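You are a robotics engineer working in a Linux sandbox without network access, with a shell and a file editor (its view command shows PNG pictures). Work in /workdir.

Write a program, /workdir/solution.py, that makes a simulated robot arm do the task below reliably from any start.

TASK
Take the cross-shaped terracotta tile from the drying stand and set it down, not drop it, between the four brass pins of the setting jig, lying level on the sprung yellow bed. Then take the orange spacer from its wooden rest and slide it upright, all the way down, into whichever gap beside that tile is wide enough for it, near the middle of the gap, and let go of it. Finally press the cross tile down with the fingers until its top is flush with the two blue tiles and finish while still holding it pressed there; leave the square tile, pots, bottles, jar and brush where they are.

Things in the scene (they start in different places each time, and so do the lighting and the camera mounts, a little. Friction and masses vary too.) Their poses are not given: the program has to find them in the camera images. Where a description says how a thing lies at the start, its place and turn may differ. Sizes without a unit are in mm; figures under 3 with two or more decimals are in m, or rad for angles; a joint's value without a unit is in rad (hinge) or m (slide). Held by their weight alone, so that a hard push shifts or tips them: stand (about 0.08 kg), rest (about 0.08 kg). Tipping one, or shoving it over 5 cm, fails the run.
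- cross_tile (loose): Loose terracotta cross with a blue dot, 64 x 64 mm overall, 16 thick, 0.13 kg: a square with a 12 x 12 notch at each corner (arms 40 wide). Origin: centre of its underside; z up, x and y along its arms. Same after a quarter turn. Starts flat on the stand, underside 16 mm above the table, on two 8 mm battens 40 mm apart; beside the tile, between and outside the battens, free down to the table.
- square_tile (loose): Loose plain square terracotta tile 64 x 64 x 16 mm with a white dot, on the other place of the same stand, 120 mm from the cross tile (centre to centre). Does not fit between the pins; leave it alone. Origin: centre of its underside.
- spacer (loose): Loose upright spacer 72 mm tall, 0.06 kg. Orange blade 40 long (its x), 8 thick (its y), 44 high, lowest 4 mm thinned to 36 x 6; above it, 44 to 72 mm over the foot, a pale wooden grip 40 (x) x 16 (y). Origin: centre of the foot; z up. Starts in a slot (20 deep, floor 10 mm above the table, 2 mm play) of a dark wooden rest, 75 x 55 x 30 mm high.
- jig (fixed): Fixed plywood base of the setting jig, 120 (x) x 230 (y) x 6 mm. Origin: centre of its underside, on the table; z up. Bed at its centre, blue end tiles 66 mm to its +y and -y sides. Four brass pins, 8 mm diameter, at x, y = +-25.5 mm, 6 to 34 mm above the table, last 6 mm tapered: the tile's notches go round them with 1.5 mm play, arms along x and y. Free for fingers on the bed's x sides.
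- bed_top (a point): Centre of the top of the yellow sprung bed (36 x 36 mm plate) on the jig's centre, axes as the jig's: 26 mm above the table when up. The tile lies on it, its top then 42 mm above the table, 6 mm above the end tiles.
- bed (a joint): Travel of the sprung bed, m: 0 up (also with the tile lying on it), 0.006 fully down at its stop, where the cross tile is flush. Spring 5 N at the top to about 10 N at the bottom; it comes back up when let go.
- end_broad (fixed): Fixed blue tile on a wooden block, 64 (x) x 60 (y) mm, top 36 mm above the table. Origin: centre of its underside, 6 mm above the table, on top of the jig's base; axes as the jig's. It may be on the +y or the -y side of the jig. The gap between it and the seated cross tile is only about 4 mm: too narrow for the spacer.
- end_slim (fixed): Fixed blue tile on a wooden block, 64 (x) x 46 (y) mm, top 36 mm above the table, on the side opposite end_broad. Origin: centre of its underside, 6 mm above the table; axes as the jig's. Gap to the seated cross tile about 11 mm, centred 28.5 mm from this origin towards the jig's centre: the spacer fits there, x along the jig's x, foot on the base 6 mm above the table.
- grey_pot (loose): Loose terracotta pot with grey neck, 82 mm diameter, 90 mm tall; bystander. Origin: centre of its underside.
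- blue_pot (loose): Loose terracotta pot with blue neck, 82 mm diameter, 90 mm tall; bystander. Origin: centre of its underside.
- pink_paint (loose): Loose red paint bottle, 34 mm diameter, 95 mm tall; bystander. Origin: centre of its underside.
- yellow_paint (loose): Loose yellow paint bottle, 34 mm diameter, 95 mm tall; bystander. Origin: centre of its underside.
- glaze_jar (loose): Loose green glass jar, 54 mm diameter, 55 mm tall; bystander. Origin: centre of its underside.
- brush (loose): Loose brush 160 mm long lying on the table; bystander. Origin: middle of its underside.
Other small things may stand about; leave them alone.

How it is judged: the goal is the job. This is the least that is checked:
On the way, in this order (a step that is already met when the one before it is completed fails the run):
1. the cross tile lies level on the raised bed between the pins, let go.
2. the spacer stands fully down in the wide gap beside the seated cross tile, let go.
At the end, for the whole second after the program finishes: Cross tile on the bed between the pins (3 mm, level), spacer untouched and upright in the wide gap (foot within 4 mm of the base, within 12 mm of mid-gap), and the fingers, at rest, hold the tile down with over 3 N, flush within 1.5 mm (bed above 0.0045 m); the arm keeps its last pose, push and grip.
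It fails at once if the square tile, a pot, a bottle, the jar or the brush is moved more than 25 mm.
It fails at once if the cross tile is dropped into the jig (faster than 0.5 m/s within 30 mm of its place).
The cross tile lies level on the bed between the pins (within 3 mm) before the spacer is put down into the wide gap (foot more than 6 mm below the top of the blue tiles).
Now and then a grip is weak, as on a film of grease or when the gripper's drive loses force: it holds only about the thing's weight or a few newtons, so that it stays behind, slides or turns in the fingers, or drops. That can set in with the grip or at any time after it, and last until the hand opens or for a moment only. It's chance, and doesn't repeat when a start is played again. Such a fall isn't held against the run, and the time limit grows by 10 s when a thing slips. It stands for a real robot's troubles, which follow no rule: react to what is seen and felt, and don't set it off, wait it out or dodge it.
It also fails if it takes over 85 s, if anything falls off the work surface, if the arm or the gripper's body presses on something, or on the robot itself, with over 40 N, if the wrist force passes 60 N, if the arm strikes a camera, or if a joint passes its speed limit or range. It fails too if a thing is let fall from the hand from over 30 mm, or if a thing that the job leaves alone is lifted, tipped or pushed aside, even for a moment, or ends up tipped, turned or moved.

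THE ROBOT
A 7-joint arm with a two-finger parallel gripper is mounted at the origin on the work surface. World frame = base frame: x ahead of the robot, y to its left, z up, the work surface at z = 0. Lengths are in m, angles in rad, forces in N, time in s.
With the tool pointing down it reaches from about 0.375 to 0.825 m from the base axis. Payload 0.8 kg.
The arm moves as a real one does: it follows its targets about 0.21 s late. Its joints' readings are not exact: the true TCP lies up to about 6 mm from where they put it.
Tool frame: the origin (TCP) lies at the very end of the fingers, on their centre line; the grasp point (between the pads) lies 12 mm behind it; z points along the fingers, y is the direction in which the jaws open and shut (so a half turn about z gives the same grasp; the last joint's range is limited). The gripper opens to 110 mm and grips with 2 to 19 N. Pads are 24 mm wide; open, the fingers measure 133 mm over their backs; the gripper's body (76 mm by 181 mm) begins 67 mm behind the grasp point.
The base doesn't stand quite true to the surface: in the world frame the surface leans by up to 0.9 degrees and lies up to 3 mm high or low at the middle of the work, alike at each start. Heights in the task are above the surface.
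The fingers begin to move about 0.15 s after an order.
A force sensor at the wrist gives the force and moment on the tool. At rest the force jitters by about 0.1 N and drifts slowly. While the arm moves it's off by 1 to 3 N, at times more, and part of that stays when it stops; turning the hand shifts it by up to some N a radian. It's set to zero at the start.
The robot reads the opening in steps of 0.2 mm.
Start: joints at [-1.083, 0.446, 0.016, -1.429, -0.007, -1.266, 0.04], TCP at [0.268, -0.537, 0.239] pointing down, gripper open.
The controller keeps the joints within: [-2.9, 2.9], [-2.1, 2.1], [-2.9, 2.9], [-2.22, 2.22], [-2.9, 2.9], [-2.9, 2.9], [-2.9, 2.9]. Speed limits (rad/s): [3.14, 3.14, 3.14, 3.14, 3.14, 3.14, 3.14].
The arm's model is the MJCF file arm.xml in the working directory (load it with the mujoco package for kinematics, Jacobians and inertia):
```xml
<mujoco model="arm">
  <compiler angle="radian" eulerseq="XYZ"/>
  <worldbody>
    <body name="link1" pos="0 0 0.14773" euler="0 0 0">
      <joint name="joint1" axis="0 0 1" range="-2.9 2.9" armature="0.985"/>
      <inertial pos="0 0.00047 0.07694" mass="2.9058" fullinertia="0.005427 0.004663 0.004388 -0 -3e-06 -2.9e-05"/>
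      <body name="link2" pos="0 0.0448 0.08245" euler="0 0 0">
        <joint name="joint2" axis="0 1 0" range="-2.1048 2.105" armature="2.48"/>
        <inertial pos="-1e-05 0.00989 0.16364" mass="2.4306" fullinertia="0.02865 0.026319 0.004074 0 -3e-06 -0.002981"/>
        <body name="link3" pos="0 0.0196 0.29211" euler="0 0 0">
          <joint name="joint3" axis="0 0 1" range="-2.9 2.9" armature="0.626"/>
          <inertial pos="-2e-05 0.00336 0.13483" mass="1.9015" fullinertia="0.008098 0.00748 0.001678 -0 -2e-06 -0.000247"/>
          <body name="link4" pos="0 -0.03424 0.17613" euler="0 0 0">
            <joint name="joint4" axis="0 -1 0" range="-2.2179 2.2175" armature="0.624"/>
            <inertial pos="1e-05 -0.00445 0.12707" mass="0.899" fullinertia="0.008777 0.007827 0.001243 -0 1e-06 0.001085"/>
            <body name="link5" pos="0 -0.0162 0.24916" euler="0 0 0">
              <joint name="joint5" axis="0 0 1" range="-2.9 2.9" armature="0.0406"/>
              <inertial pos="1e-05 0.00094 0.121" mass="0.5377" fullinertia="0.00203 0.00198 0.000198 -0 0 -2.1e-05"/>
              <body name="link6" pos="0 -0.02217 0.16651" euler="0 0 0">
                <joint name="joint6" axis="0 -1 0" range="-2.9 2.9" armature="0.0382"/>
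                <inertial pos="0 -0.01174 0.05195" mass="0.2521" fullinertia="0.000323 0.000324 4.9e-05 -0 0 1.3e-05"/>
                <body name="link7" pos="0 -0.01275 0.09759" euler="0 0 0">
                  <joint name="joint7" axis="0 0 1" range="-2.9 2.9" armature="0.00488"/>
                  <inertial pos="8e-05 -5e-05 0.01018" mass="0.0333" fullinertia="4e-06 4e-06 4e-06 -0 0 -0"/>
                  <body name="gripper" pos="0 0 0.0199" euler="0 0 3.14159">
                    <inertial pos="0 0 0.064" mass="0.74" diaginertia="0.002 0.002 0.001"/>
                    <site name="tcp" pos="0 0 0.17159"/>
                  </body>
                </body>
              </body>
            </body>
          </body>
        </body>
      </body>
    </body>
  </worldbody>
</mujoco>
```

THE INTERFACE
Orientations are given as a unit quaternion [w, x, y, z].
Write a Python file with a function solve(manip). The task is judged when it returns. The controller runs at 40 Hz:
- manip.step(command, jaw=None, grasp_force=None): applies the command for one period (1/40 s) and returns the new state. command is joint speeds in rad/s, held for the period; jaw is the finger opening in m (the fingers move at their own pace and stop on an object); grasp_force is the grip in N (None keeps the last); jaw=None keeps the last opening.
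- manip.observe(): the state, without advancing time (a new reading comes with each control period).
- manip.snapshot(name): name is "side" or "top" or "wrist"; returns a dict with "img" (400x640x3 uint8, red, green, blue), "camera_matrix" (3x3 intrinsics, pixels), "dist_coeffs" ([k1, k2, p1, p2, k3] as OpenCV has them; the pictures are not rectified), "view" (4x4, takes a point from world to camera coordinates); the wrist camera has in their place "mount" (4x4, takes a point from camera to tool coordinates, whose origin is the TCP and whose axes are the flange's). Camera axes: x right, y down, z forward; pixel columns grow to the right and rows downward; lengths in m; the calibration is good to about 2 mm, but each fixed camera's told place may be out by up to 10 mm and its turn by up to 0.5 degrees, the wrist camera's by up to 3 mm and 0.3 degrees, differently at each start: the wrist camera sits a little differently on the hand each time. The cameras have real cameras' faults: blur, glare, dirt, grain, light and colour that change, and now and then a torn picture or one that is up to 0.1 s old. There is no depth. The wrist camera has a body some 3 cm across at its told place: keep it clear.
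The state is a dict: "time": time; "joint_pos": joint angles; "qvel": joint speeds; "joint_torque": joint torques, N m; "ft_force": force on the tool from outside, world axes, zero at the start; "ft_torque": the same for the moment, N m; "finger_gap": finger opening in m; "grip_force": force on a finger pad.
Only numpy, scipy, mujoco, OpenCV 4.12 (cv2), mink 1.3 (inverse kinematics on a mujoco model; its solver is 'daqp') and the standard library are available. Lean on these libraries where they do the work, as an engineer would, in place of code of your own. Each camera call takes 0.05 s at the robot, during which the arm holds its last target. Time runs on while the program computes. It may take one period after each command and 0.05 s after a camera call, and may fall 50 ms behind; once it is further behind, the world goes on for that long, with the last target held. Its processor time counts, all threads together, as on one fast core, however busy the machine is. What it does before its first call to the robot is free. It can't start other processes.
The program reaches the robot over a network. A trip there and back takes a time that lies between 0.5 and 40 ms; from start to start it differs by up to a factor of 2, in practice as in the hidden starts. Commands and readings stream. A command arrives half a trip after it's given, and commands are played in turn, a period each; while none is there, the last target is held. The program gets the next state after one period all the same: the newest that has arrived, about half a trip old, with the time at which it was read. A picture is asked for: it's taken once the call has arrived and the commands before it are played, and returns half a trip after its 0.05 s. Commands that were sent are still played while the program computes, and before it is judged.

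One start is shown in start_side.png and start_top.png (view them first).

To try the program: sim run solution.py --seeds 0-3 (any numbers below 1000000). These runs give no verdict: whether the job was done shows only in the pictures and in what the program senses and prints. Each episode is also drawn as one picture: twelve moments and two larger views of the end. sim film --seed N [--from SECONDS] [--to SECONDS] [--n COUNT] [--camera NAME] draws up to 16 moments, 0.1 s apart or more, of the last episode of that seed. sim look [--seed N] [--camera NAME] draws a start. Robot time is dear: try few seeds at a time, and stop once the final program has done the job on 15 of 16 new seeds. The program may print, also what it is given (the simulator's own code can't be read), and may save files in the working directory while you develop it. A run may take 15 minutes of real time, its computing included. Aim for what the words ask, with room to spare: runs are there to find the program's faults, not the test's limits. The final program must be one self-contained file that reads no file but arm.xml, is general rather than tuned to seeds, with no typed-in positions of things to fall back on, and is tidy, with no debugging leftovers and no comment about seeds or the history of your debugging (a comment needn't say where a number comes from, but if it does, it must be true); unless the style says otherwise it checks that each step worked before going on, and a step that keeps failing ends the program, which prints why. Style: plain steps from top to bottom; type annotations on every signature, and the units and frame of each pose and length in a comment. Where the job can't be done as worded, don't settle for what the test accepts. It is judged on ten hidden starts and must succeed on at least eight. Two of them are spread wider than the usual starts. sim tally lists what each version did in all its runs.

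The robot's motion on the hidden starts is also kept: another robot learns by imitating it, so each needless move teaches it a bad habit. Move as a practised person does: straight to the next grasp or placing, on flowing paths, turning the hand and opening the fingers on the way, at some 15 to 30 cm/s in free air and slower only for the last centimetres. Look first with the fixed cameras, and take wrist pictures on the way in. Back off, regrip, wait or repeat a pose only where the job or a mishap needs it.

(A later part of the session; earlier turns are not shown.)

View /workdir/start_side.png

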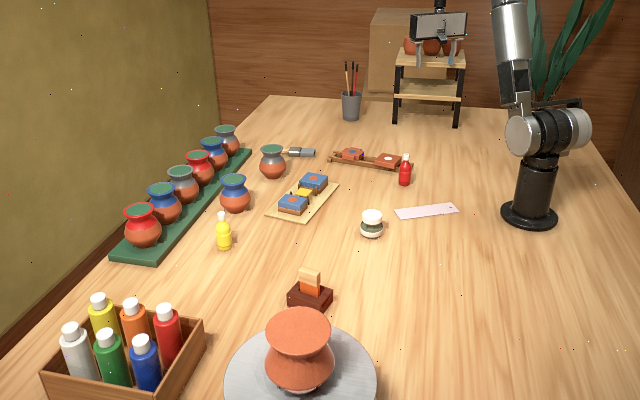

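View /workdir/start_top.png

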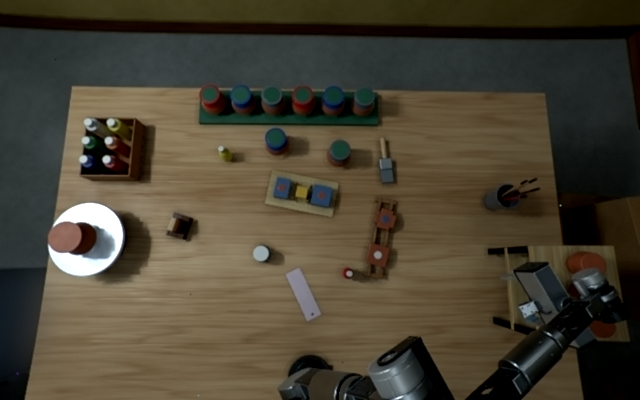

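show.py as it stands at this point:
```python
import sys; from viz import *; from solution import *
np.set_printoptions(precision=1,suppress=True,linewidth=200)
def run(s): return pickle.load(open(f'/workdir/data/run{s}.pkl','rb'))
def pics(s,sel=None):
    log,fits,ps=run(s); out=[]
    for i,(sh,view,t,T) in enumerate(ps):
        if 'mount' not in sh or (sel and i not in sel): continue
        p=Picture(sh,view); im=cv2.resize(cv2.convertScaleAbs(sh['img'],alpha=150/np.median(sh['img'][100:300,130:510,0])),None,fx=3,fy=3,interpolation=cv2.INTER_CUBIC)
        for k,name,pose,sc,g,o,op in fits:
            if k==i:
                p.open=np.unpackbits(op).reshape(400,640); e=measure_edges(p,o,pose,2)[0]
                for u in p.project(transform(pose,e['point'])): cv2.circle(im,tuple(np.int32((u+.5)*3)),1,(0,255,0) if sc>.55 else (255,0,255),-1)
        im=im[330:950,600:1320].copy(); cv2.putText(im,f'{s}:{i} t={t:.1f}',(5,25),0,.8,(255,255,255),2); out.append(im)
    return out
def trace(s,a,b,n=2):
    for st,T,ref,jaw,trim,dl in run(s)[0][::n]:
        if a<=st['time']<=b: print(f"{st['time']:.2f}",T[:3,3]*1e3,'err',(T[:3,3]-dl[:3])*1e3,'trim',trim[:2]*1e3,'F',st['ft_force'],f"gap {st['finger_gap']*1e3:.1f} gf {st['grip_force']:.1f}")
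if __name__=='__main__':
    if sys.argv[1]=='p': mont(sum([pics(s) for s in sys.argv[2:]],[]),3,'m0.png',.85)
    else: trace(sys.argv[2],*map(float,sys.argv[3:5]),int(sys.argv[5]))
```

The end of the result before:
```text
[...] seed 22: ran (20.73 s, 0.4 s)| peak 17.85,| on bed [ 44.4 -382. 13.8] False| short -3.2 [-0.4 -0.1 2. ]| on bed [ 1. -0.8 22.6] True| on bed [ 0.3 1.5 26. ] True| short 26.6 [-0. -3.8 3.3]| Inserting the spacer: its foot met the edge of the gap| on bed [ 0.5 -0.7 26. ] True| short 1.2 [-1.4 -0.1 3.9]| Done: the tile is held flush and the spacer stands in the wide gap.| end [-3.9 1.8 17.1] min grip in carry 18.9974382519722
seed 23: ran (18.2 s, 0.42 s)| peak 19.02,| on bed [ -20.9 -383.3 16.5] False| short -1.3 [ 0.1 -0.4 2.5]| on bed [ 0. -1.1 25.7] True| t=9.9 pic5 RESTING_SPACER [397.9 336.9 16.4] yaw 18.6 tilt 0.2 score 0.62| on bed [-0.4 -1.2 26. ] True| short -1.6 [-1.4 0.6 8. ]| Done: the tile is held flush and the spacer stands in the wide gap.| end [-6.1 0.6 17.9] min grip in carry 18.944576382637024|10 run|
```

```bash
cd /workdir; grep -A16 -E '^seed (14|22):' last.txt | grep -E 'pic|seed'; python - <<'E'
from show import *
mont(pics(14,[5,6,7])+pics(22,[5,6,7])+pics(17,[7])+pics(21,[3])+pics(19,[3]),3,'m0.png',.88)
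for s in (14,22):
    t=run(s)[2][6][2]; trace(s,t-.3,t+3.6,4); print()
trace(17,3.5,5.5,2)
E
```

View /workdir/pics/m0.png

```text
seed 14: ran (20.74 s, 0.29 s of it while the program computed)
      t=2.4 pic2 TILE [ 494.4 -190.8   16.7] yaw 166.7 tilt 0.2 score 1.00
      t=6.0 pic3 TILE [619.1  44.2  57.8] yaw -80.6 tilt 0.5 score 0.94
      t=6.0 pic3 JIG [621.4  41.2   6.9] yaw 9.6 tilt 0.3 score 0.70
      t=6.0 pic3 JIG [621.4  41.7   5.8] yaw -170.4 tilt 1.1 score 0.97
      t=7.3 pic4 TILE [621.4  41.4  31.3] yaw -80.6 tilt 1.8 score 0.98
      t=9.9 pic5 RESTING_SPACER [342.3 410.   15.9] yaw -26.9 tilt 0.5 score 0.68
      t=13.9 pic6 JIG [621.8  40.6   7.2] yaw -170.1 tilt 0.5 score 0.98
      t=13.9 pic6 TILE [621.8  40.   33.1] yaw -170.0 tilt 0.5 score 0.87
seed 22: ran (20.73 s, 0.4 s of it while the program computed)
      t=2.2 pic2 TILE [ 546.2 -361.3   13.8] yaw -168.6 tilt 0.1 score 0.98
      t=6.3 pic3 TILE [471.4  13.7  60.9] yaw -85.4 tilt 0.7 score 0.97
      t=6.3 pic3 JIG [477.   24.5   4.4] yaw 4.0 tilt 0.1 score 0.78
      t=6.3 pic3 JIG [477.   24.8   4. ] yaw -176.0 tilt 0.1 score 0.85
      t=7.7 pic4 TILE [476.   25.5  26.6] yaw -85.6 tilt 2.0 score 0.98
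      t=10.3 pic5 RESTING_SPACER [557.8 435.   19.5] yaw 39.4 tilt 0.5 score 0.73
      t=14.1 pic6 JIG [477.3  24.4   4.7] yaw -175.4 tilt 0.3 score 0.74
      t=14.1 pic6 TILE [477.2  22.8  30.7] yaw -175.4 tilt 0.3 score 0.99
13.62 [628.2   4.8 156.2] err [ 2.3 -2.4  0.8] trim [0. 0.] F [ 0.2 -0.7 -0.5] gap 15.9 gf 19.0
13.72 [630.7   3.6 138.8] err [ 3.  -1.1  1. ] trim [0. 0.] F [ 0.5 -1.5 -1. ] gap 15.9 gf 19.0
13.82 [628.2   3.6 124.7] err [ 0.6 -1.1  0.2] trim [0. 0.] F [ 0.2  0.4 -2.5] gap 15.9 gf 19.0
13.92 [627.6   3.5 121.6] err [-0.  -1.2 -0.1] trim [0. 0.] F [ 0.3  0.  -0.7] gap 15.9 gf 19.0
14.07 [627.8   3.5 121.6] err [ 0.1 -1.2 -0.2] trim [0. 0.] F [ 0.   0.5 -0.9] gap 15.9 gf 19.0
14.17 [628.8   3.5 120.8] err [ 1.1 -1.  -0. ] trim [0. 0.] F [ 0.3  0.1 -0.3] gap 15.9 gf 19.0
14.27 [628.5   3.5 113. ] err [ 0.6 -0.2 -1. ] trim [0. 0.] F [ 0.5  0.8 -0.2] gap 15.9 gf 19.0
14.37 [626.8   3.5 103.5] err [-1.2  0.4 -2.3] trim [0. 0.] F [ 0.5  0.6 -1.8] gap 15.9 gf 19.0
14.47 [626.6   3.4  99.1] err [-1.5  0.3 -3.1] trim [0. 0.] F [-0.7  0.2 -0.9] gap 15.9 gf 19.0
14.57 [627.    3.4  95.5] err [-1.   0.3 -2.8] trim [0. 0.] F [-0.4 -0.5 -1.3] gap 15.9 gf 19.0
14.67 [627.3   3.   91. ] err [-0.7 -0.1 -2.4] trim [0. 0.] F [ 0.1 -1.7  1.8] gap 15.9 gf 19.0
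14.77 [628.    2.2  86.8] err [-0.  -0.9  3.4] trim [0. 0.] F [ 0.3 -4.3  2.5] gap 15.9 gf 19.0
14.87 [628.1   0.8  84. ] err [ 0.1 -2.3  0.7] trim [0. 0.] F [ 2.1 -4.9  2.5] gap 15.9 gf 19.0
14.97 [625.1   1.4  87.9] err [-2.9 -1.7 -2.8] trim [0. 0.] F [-0.1  0.9 -0.8] gap 15.9 gf 19.0
15.07 [624.4   1.6 101.6] err [-3.7 -1.5 -1.5] trim [0. 0.] F [ 0.2 -0.4 -0.9] gap 15.9 gf 19.0
15.17 [628.2   1.7 119.2] err [ 0.1 -1.5  1.5] trim [0. 0.] F [-0.4 -0.3  0.3] gap 15.9 gf 19.0
15.27 [630.1   2.3 126.1] err [ 2.  -1.1  3. ] trim [0. 0.] F [0.4 0.4 0. ] gap 15.9 gf 19.0
15.42 [629.9   2.8 126. ] err [ 1.6 -0.8  2.9] trim [0. 0.] F [ 0.1  0.1 -0.9] gap 15.9 gf 19.0
15.52 [629.9   2.9 126. ] err [ 1.7 -0.7  2.9] trim [0. 0.] F [ 0.1 -0.1 -0. ] gap 15.9 gf 19.0
15.62 [631.    3.3 121.3] err [ 2.9 -0.4  1.9] trim [0. 0.] F [ 0.4  0.4 -0. ] gap 15.9 gf 19.0
15.72 [628.7   3.4 109.7] err [ 0.9 -0.3 -0.4] trim [0. 0.] F [-0.8  0.  -1.8] gap 15.9 gf 19.0
15.82 [626.8   3.4 101.5] err [-1.  -0.3 -2.2] trim [0. 0.] F [-1.1  1.4 -1. ] gap 15.9 gf 19.0
15.92 [626.9   3.4  97.9] err [-0.9 -0.2 -2.6] trim [0. 0.] F [ 0.   0.4 -1.2] gap 15.9 gf 19.0
16.02 [627.    3.4  93.5] err [-0.8 -0.2 -2.5] trim [0. 0.] F [-0.2  0.2 -0.8] gap 15.9 gf 19.0
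16.12 [626.7   3.7  88.3] err [-1.1  0.  -2.8] trim [0. 0.] F [ 0.1 -0.1 -1. ] gap 15.9 gf 19.0
16.22 [626.5   3.8  83.1] err [-1.3  0.2 -3. ] trim [0. 0.] F [-0.1 -0.  -0.8] gap 15.9 gf 19.0
16.32 [626.5   3.8  78. ] err [-1.4  0.2 -3.1] trim [0. 0.] F [-0.3  0.2 -1. ] gap 15.9 gf 19.0
16.42 [626.4   3.8  72.9] err [-1.4  0.1 -3.1] trim [0. 0.] F [ 0.7  0.1 -1. ] gap 15.9 gf 19.0
16.52 [626.3   3.7  68.3] err [-1.6  0.1 -3. ] trim [0. 0.] F [-0.3  0.2 -1.2] gap 15.9 gf 19.0
16.62 [626.2   3.7  65. ] err [-1.6  0.  -2.8] trim [0. 0.] F [ 0.5  1.  -0.9] gap 15.9 gf 19.0
16.72 [626.3   3.7  63.1] err [-1.5  0.  -2.5] trim [0. 0.] F [ 0.5  0.4 -0.9] gap 15.9 gf 19.0
16.82 [626.5   3.6  62.2] err [-1.3 -0.  -2.2] trim [0. 0.] F [-0.2  0.2 -0.4] gap 15.9 gf 19.0
16.92 [626.7   3.6  61.3] err [-1.1 -0.  -2. ] trim [0. 0.] F [ 0.4 -0.4 -0.2] gap 15.9 gf 19.0
17.02 [626.7   3.6  60.9] err [-1.1 -0.  -0. ] trim [0. 0.] F [-2.3  0.6  6.1] gap 15.9 gf 19.0
17.12 [627.2   3.6  60.9] err [-0.7 -0.1 -0.1] trim [0. 0.] F [-1.7  0.3  5.1] gap 15.9 gf 19.0
17.22 [627.6   3.6  60.7] err [-0.2 -0.  -0.2] trim [0. 0.] F [0.5 0.4 0.4] gap 24.6 gf 0.0
17.32 [627.6   3.6  60.7] err [-0.2 -0.  -0.2] trim [0. 0.] F [-0.   0.3 -0.2] gap 35.7 gf 0.0
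17.42 [625.9   3.5  61.2] err [-1.9 -0.1 -1. ] trim [0. 0.] F [ 0.   0.5 -0.2] gap 37.7 gf 0.0
17.52 [624.8   3.4  72.5] err [-3.  -0.3 -0.3] trim [0. 0.] F [-0.1  0.  -1.3] gap 37.9 gf 0.0

13.83 [481.8 -12.3 153.3] err [ 1.8 -1.7  0.7] trim [0. 0.] F [-0.3  0.7  0.3] gap 15.9 gf 19.0
13.93 [480.2 -14.  134.5] err [ 0.5 -1.3  0.3] trim [0. 0.] F [-0.1 -0.  -1. ] gap 15.9 gf 19.0
14.03 [478.8 -13.5 122.5] err [-0.8 -0.9  0.5] trim [0. 0.] F [-0.2 -0.4 -1.6] gap 15.9 gf 19.0
14.13 [479.2 -13.3 120.4] err [-0.5 -0.6  0.5] trim [0. 0.] F [-0.1 -0.4 -0.1] gap 15.9 gf 19.0
14.28 [479.3 -13.2 120.4] err [-0.3 -0.6  0.5] trim [0. 0.] F [-0.3 -0.5 -0.7] gap 15.9 gf 19.0
14.38 [480.6 -13.1 118.9] err [ 0.9 -0.4 -0.1] trim [0. 0.] F [-0.2 -0.4 -0.1] gap 15.9 gf 19.0
14.48 [480.9 -13.3 110.9] err [ 0.9  0.2 -1.3] trim [0. 0.] F [ 0.2  0.4 -0.2] gap 15.9 gf 19.0
14.58 [479.2 -13.5 101.8] err [-1.1  0.4 -2.2] trim [0. 0.] F [ 0.2  0.1 -0.6] gap 15.9 gf 19.0
14.68 [478.8 -13.5  97.6] err [-1.5  0.4 -2.7] trim [0. 0.] F [-0.1  0.1 -0.7] gap 15.9 gf 19.0
14.78 [479.2 -13.6  93.9] err [-1.1  0.3 -2.5] trim [0. 0.] F [-0.4 -0.5 -0.3] gap 15.9 gf 19.0
14.88 [479.7 -14.2  89.6] err [-0.6 -0.3 -2. ] trim [0. 0.] F [-0.4 -2.7  2.3] gap 15.9 gf 19.0
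14.98 [480.  -15.   84.8] err [-0.3 -1.1  3.3] trim [0. 0.] F [ 0.4 -3.5  3.2] gap 15.9 gf 19.0
15.08 [479.9 -15.1  82.1] err [-0.4 -1.2  0.5] trim [0. 0.] F [ 0.8 -2.8  3.3] gap 15.9 gf 19.0
15.18 [477.1 -14.7  87.3] err [-3.2 -0.8 -1.5] trim [0. 0.] F [ 1.2  0.4 -1.1] gap 15.9 gf 19.0
15.28 [476.4 -14.5 100.8] err [-3.9 -0.6 -0.3] trim [0. 0.] F [ 0.2 -0.  -1.4] gap 15.9 gf 19.0
15.38 [478.5 -14.5 115.3] err [-1.8 -0.6 -0.2] trim [0. 0.] F [-0.3  0.2  0.5] gap 15.9 gf 19.0
15.48 [480.4 -14.2 121.2] err [ 0.1 -0.8  0.6] trim [0. 0.] F [-0.2 -0.3 -0. ] gap 15.9 gf 19.0
15.63 [480.2 -13.6 121.3] err [-0.2 -0.7  0.6] trim [0. 0.] F [-0.4 -0.2 -0.6] gap 15.9 gf 19.0
15.73 [480.3 -13.4 121.3] err [-0.1 -0.5  0.6] trim [0. 0.] F [-0.7 -0.2 -0.5] gap 15.9 gf 19.0
15.83 [483.2 -12.7 118.1] err [3.  0.1 1.1] trim [0. 0.] F [ 0.3 -0.3  0.1] gap 15.9 gf 19.0
15.93 [481.9 -12.2 107.9] err [2.  0.4 0.1] trim [0. 0.] F [-0.5  0.2 -0.8] gap 15.9 gf 19.0
16.03 [479.4 -12.2 100.2] err [-0.4  0.4 -1.4] trim [0. 0.] F [ 0.2  0.4 -1. ] gap 15.9 gf 19.0
16.13 [479.2 -12.2  96.2] err [-0.6  0.4 -2.1] trim [0. 0.] F [-0.3 -0.3 -0.3] gap 15.9 gf 19.0
16.23 [479.1 -12.1  91.7] err [-0.7  0.4 -2.1] trim [0. 0.] F [ 0.4 -0.7 -0.9] gap 15.9 gf 19.0
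16.33 [478.7 -12.2  86.5] err [-1.1  0.4 -2.4] trim [0. 0.] F [ 0.1 -0.8 -0.2] gap 15.9 gf 19.0
16.43 [478.5 -12.3  81.3] err [-1.4  0.3 -2.6] trim [0. 0.] F [-0.7 -0.1 -0.9] gap 15.9 gf 19.0
16.53 [478.4 -12.3  76.2] err [-1.5  0.2 -2.7] trim [0. 0.] F [-0.2 -0.   0. ] gap 15.9 gf 19.0
16.63 [478.4 -12.4  71.2] err [-1.5  0.2 -2.7] trim [0. 0.] F [-0.1 -0.1 -0.5] gap 15.9 gf 19.0
16.73 [478.2 -12.4  66.6] err [-1.7  0.2 -2.5] trim [0. 0.] F [-0.4  0.   0.1] gap 15.9 gf 19.0
16.83 [478.1 -12.5  63.3] err [-1.8  0.1 -2.3] trim [0. 0.] F [-0.2  0.4 -0.4] gap 15.9 gf 19.0
16.93 [478.2 -12.5  61.4] err [-1.7  0.1 -2. ] trim [0. 0.] F [-0.   0.1 -0.8] gap 15.9 gf 19.0
17.03 [478.4 -12.5  60.5] err [-1.4  0.1 -1.8] trim [0. 0.] F [-0.6 -0.1 -0.4] gap 15.9 gf 19.0
17.13 [478.5 -12.5  60.3] err [-1.3  0.1 -0.2] trim [0. 0.] F [-2.8  0.1  8.5] gap 15.9 gf 19.0
17.23 [479.1 -12.4  60.1] err [-0.7  0.1 -0.3] trim [0. 0.] F [-0.2 -0.4 -0.5] gap 17.0 gf 0.0
17.33 [479.4 -12.5  59.9] err [-0.5  0.1 -0.4] trim [0. 0.] F [-0.4 -0.4  0.1] gap 27.9 gf 0.0
17.43 [479.4 -12.4  59.9] err [-0.5  0.1 -0.4] trim [0. 0.] F [-0.3 -0.1 -0. ] gap 36.6 gf 0.0
17.53 [476.7 -12.6  62.5] err [-3.1  0.  -0.6] trim [0. 0.] F [-0.8 -0.3 -1.4] gap 37.7 gf 0.0
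17.63 [477.3 -12.7  77.2] err [-2.6 -0.1  0.9] trim [0. 0.] F [ 0.8 -0.7 -0.9] gap 37.9 gf 0.0
17.73 [479.4 -11.8  94.7] err [-0.4  0.4  1.1] trim [0. 0.] F [ 1.1 -1.5  0.5] gap 37.9 gf 0.0

3.54 [ 584.7 -375.6   20.3] err [-0.6  0.6 -1.9] trim [0. 0.] F [ 0.5 -0.2  0.4] gap 68.6 gf 0.0
3.59 [ 584.7 -375.6   20.3] err [-0.5  0.6 -1.9] trim [0. 0.] F [ 0.5 -0.2  0.2] gap 64.0 gf 19.0
3.64 [ 584.7 -375.6   20.3] err [-0.5  0.6 -1.9] trim [0. 0.] F [0.7 0.1 0.4] gap 64.0 gf 19.0
3.69 [ 584.7 -375.6   20.3] err [-0.5  0.6 -1.9] trim [0. 0.] F [ 0.7 -0.1  0.5] gap 64.0 gf 19.0
3.74 [ 584.8 -375.7   20.5] err [-0.5  0.6 -1.7] trim [0. 0.] F [ 0.9 -0.2  0.5] gap 63.8 gf 14.2
3.79 [ 584.8 -375.7   21.3] err [-0.5  0.5 -1. ] trim [0. 0.] F [ 0.6 -0.2 -0.3] gap 64.0 gf 4.4
3.84 [ 584.7 -375.5   23.2] err [-0.6  0.7  0.2] trim [0. 0.] F [ 2.  -0.  -0.4] gap 64.0 gf 3.7
3.89 [ 584.3 -375.4   27. ] err [-1.   0.8  1.4] trim [0. 0.] F [ 0.7  0.6 -1.7] gap 64.0 gf 3.7
3.94 [ 584.4 -375.5   33.6] err [-0.8  0.7  2.9] trim [0. 0.] F [ 2.4  0.4 -1. ] gap 63.1 gf 2.4
3.99 [ 584.8 -376.    43.1] err [-0.4  0.3  4.2] trim [0. 0.] F [ 0.1 -1.  -1.7] gap 49.0 gf 0.0
4.04 [ 585.3 -376.3   54.9] err [ 0. -0.  6.] trim [0. 0.] F [ 1.1  0.1 -1.7] gap 34.8 gf 0.0
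4.09 [ 585.7 -376.7   68. ] err [ 0.5 -0.5  6.7] trim [0. 0.] F [-0.  -0.5 -1.5] gap 20.5 gf 0.0
4.14 [ 586.4 -377.2   80.4] err [ 1.1 -1.   6.8] trim [0. 0.] F [ 0.3 -0.4 -0. ] gap 8.0 gf 0.0
4.19 [ 587.1 -377.7   90.3] err [ 1.8 -1.4  6.7] trim [0. 0.] F [0.1 0.5 1.4] gap 2.8 gf 0.0
4.24 [ 587.5 -378.1   96.4] err [ 2.3 -1.8  6.5] trim [0. 0.] F [0.3 0.5 1.8] gap 0.9 gf 0.0
4.29 [ 587.6 -378.1   98.6] err [ 2.3 -1.9  5.8] trim [0. 0.] F [0.2 0.1 1.2] gap 0.4 gf 0.0
4.34 [ 587.2 -377.7   98.4] err [ 1.9 -1.4  5.2] trim [0. 0.] F [ 0.3  0.3 -0.1] gap 0.4 gf 0.0
4.39 [ 586.8 -377.4   98.4] err [ 1.5 -1.2  5.1] trim [0. 0.] F [0.4 0.2 0. ] gap 0.4 gf 0.0
4.44 [ 586.1 -376.8   98.7] err [ 0.8 -0.6  4.4] trim [0. 0.] F [ 0.3  0.1 -0.4] gap 3.5 gf 0.0
4.49 [ 585.4 -376.4  100.8] err [ 0.2 -0.2  3.4] trim [0. 0.] F [-0.4 -0.2 -0.6] gap 9.2 gf 0.0
4.54 [ 585.4 -376.4  105.4] err [ 0.2 -0.2  3. ] trim [0. 0.] F [ 0.3 -0.1 -0.2] gap 15.9 gf 0.0
4.59 [ 586.2 -376.8  111.2] err [ 0.9 -0.6  3.2] trim [0. 0.] F [0.4 0.5 0.7] gap 22.8 gf 0.0
4.64 [ 587.  -377.3  116.1] err [ 1.7 -1.1  3.8] trim [0. 0.] F [ 0.2 -0.   0.4] gap 29.8 gf 0.0
4.69 [ 587.5 -377.6  118.8] err [ 2.3 -1.4  4.3] trim [0. 0.] F [ 0.3 -0.   1. ] gap 36.8 gf 0.0
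4.74 [ 587.4 -377.5  119.1] err [ 2.1 -1.3  4.1] trim [0. 0.] F [ 0.1  0.2 -0.4] gap 44.0 gf 0.0
4.79 [ 587.4 -377.4  119.1] err [ 2.1 -1.2  4.1] trim [0. 0.] F [-0.1 -0.4 -0.1] gap 51.1 gf 0.0
5.09 [ 587.3 -377.5  119.1] err [ 2.1 -1.2  4.1] trim [0. 0.] F [ 0.  -0.1  0.1] gap 83.4 gf 0.0
5.14 [ 587.3 -377.4  119.1] err [ 2.1 -1.2  4.1] trim [0. 0.] F [-0.  -0.   0.2] gap 83.8 gf 0.0
5.19 [ 586.9 -377.2  118.7] err [ 1.6 -0.9  3.7] trim [0. 0.] F [ 0.  -0.5  0.5] gap 84.0 gf 0.0
5.24 [ 585.8 -376.5  117.3] err [ 0.9 -0.2  2.3] trim [0. 0.] F [ 0.3 -0.1  0.5] gap 84.0 gf 0.0
5.29 [ 583.9 -375.8  115.4] err [0.2 0.4 0.4] trim [0. 0.] F [-0.1 -0.   0.2] gap 84.0 gf 0.0
5.34 [ 581.7 -375.3  114.1] err [-0.4  0.8 -0.9] trim [0. 0.] F [0.2 0.5 0.3] gap 84.0 gf 0.0
5.39 [ 580.1 -375.2  113.9] err [-0.7  0.8 -1.1] trim [0. 0.] F [-0.4  0.6  0.6] gap 84.0 gf 0.0
5.44 [ 579.4 -375.3  114.1] err [-0.7  0.7 -0.9] trim [0. 0.] F [-0.   0.4  0.6] gap 84.0 gf 0.0
```

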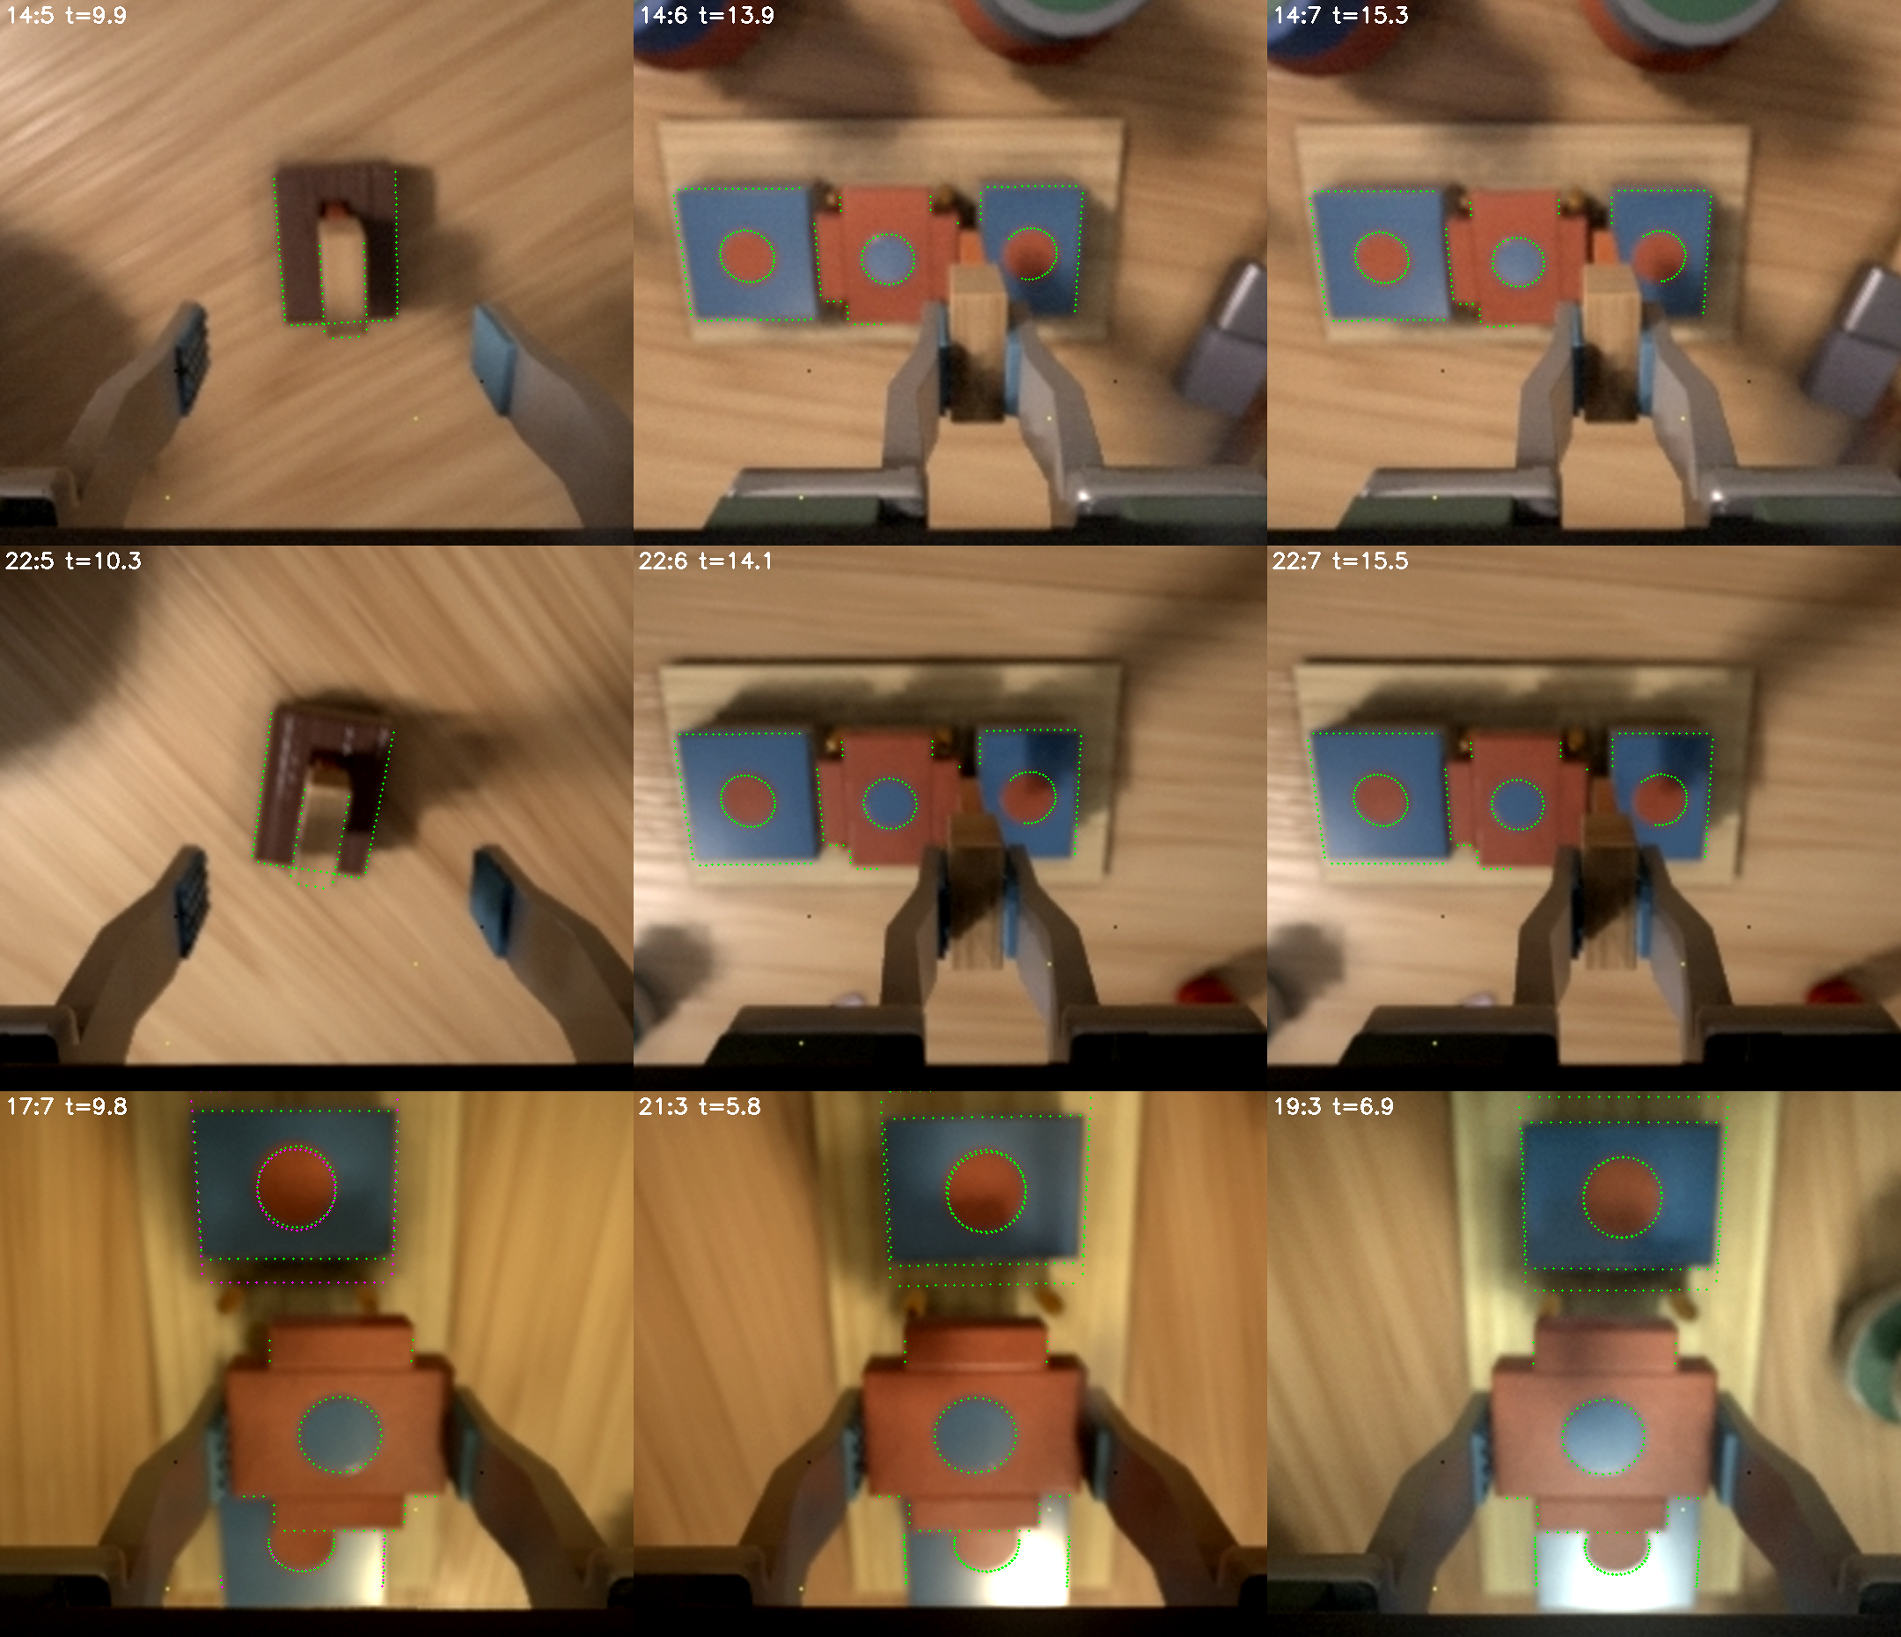

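```bash
cd /workdir; cat > t6.py <<'E'
from show import *
ims=[]
for s in [9]+list(range(14,24)):
    log,fits,ps=run(s)
    k=[f[0] for f in fits if f[1]=='RESTING_SPACER'][0]+1
    sh,view,t,T=ps[k]; p=Picture(sh,view)
    # tool pose at the picture
    T=min(log,key=lambda l:abs(l[0]['time']-t-.06))[1]
    shift=relative(T,np.linalg.inv(view)@np.linalg.inv(sh['mount']))[:3,3]
    ys=np.arange(-.014,.0141,.00025); zs=np.arange(-.022,.056,.00025)
    P=np.array([[[.02,y,z] for y in ys] for z in zs[::-1]])
    im=cv2.remap(sh['img'],np.float32(p.project(transform(T,P))),None,cv2.INTER_CUBIC); im=cv2.convertScaleAbs(im,alpha=130/im[...,0].mean())
    for y in (-.004,.004): im[:170:3,int(round((y+.014)/.00025))]=(0,255,0)
    for y in (-.008,.008): im[200::3,int(round((y+.014)/.00025))]=(0,255,0)
    jig=[f[2] for f in fits if f[0]==k and f[1]=='JIG'][-1]; tile=[f[2] for f in fits if f[0]==k and f[1]=='TILE'][-1]
    L=[l for l in log if l[0]['time']>t and 0.063<l[1][2,3]<0.098 and l[3]==0 and l[0]['finger_gap']>.01][:24]
    F=np.array([l[0]['ft_force'] for l in L])
    print(s,'shift',shift*1e3,'slim',np.sign(jig[1,1]),'tile y',(relative(jig,tile)[1,3]*1e3).round(1),'yaw',np.degrees(wrap(yaw_of(relative(jig,tile)),np.pi/2)).round(1),'Fy',F[:,1].min().round(1),F[:,1].max().round(1))
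    ims.append(im)
mont(ims,11,'m0.png',1.5)
E
python t6.py
```

View /workdir/pics/m0.png

```text
9 shift [-0.  -2.1  0. ] slim -1.0 tile y 0.1 yaw 0.6 Fy -0.3 0.5
14 shift [-0.  -1.4  0. ] slim -1.0 tile y 0.4 yaw 0.2 Fy -5.0 0.9
15 shift [-0.  2. -0.] slim -1.0 tile y -0.1 yaw -0.0 Fy -0.5 0.8
16 shift [-0.  -0.1 -0. ] slim 1.0 tile y -0.7 yaw 0.4 Fy -1.1 1.0
17 shift [-0.  -0.5  0. ] slim -1.0 tile y 1.3 yaw -0.1 Fy -0.3 0.8
18 shift [-0.  -1.2 -0. ] slim 1.0 tile y -0.2 yaw 0.7 Fy -1.3 0.2
19 shift [-0.   0.7 -0. ] slim -1.0 tile y 1.7 yaw -0.2 Fy -0.1 0.8
20 shift [-0.  -0.8 -0. ] slim -1.0 tile y 0.5 yaw 0.5 Fy -0.7 0.4
21 shift [ 0.  -0.9 -0. ] slim -1.0 tile y 0.6 yaw -0.0 Fy -0.6 1.1
22 shift [-0.  -1.3 -0. ] slim -1.0 tile y 1.5 yaw 0.1 Fy -3.8 0.4
23 shift [ 0.  -1.1 -0. ] slim 1.0 tile y -1.2 yaw -0.4 Fy -0.4 1.0
```

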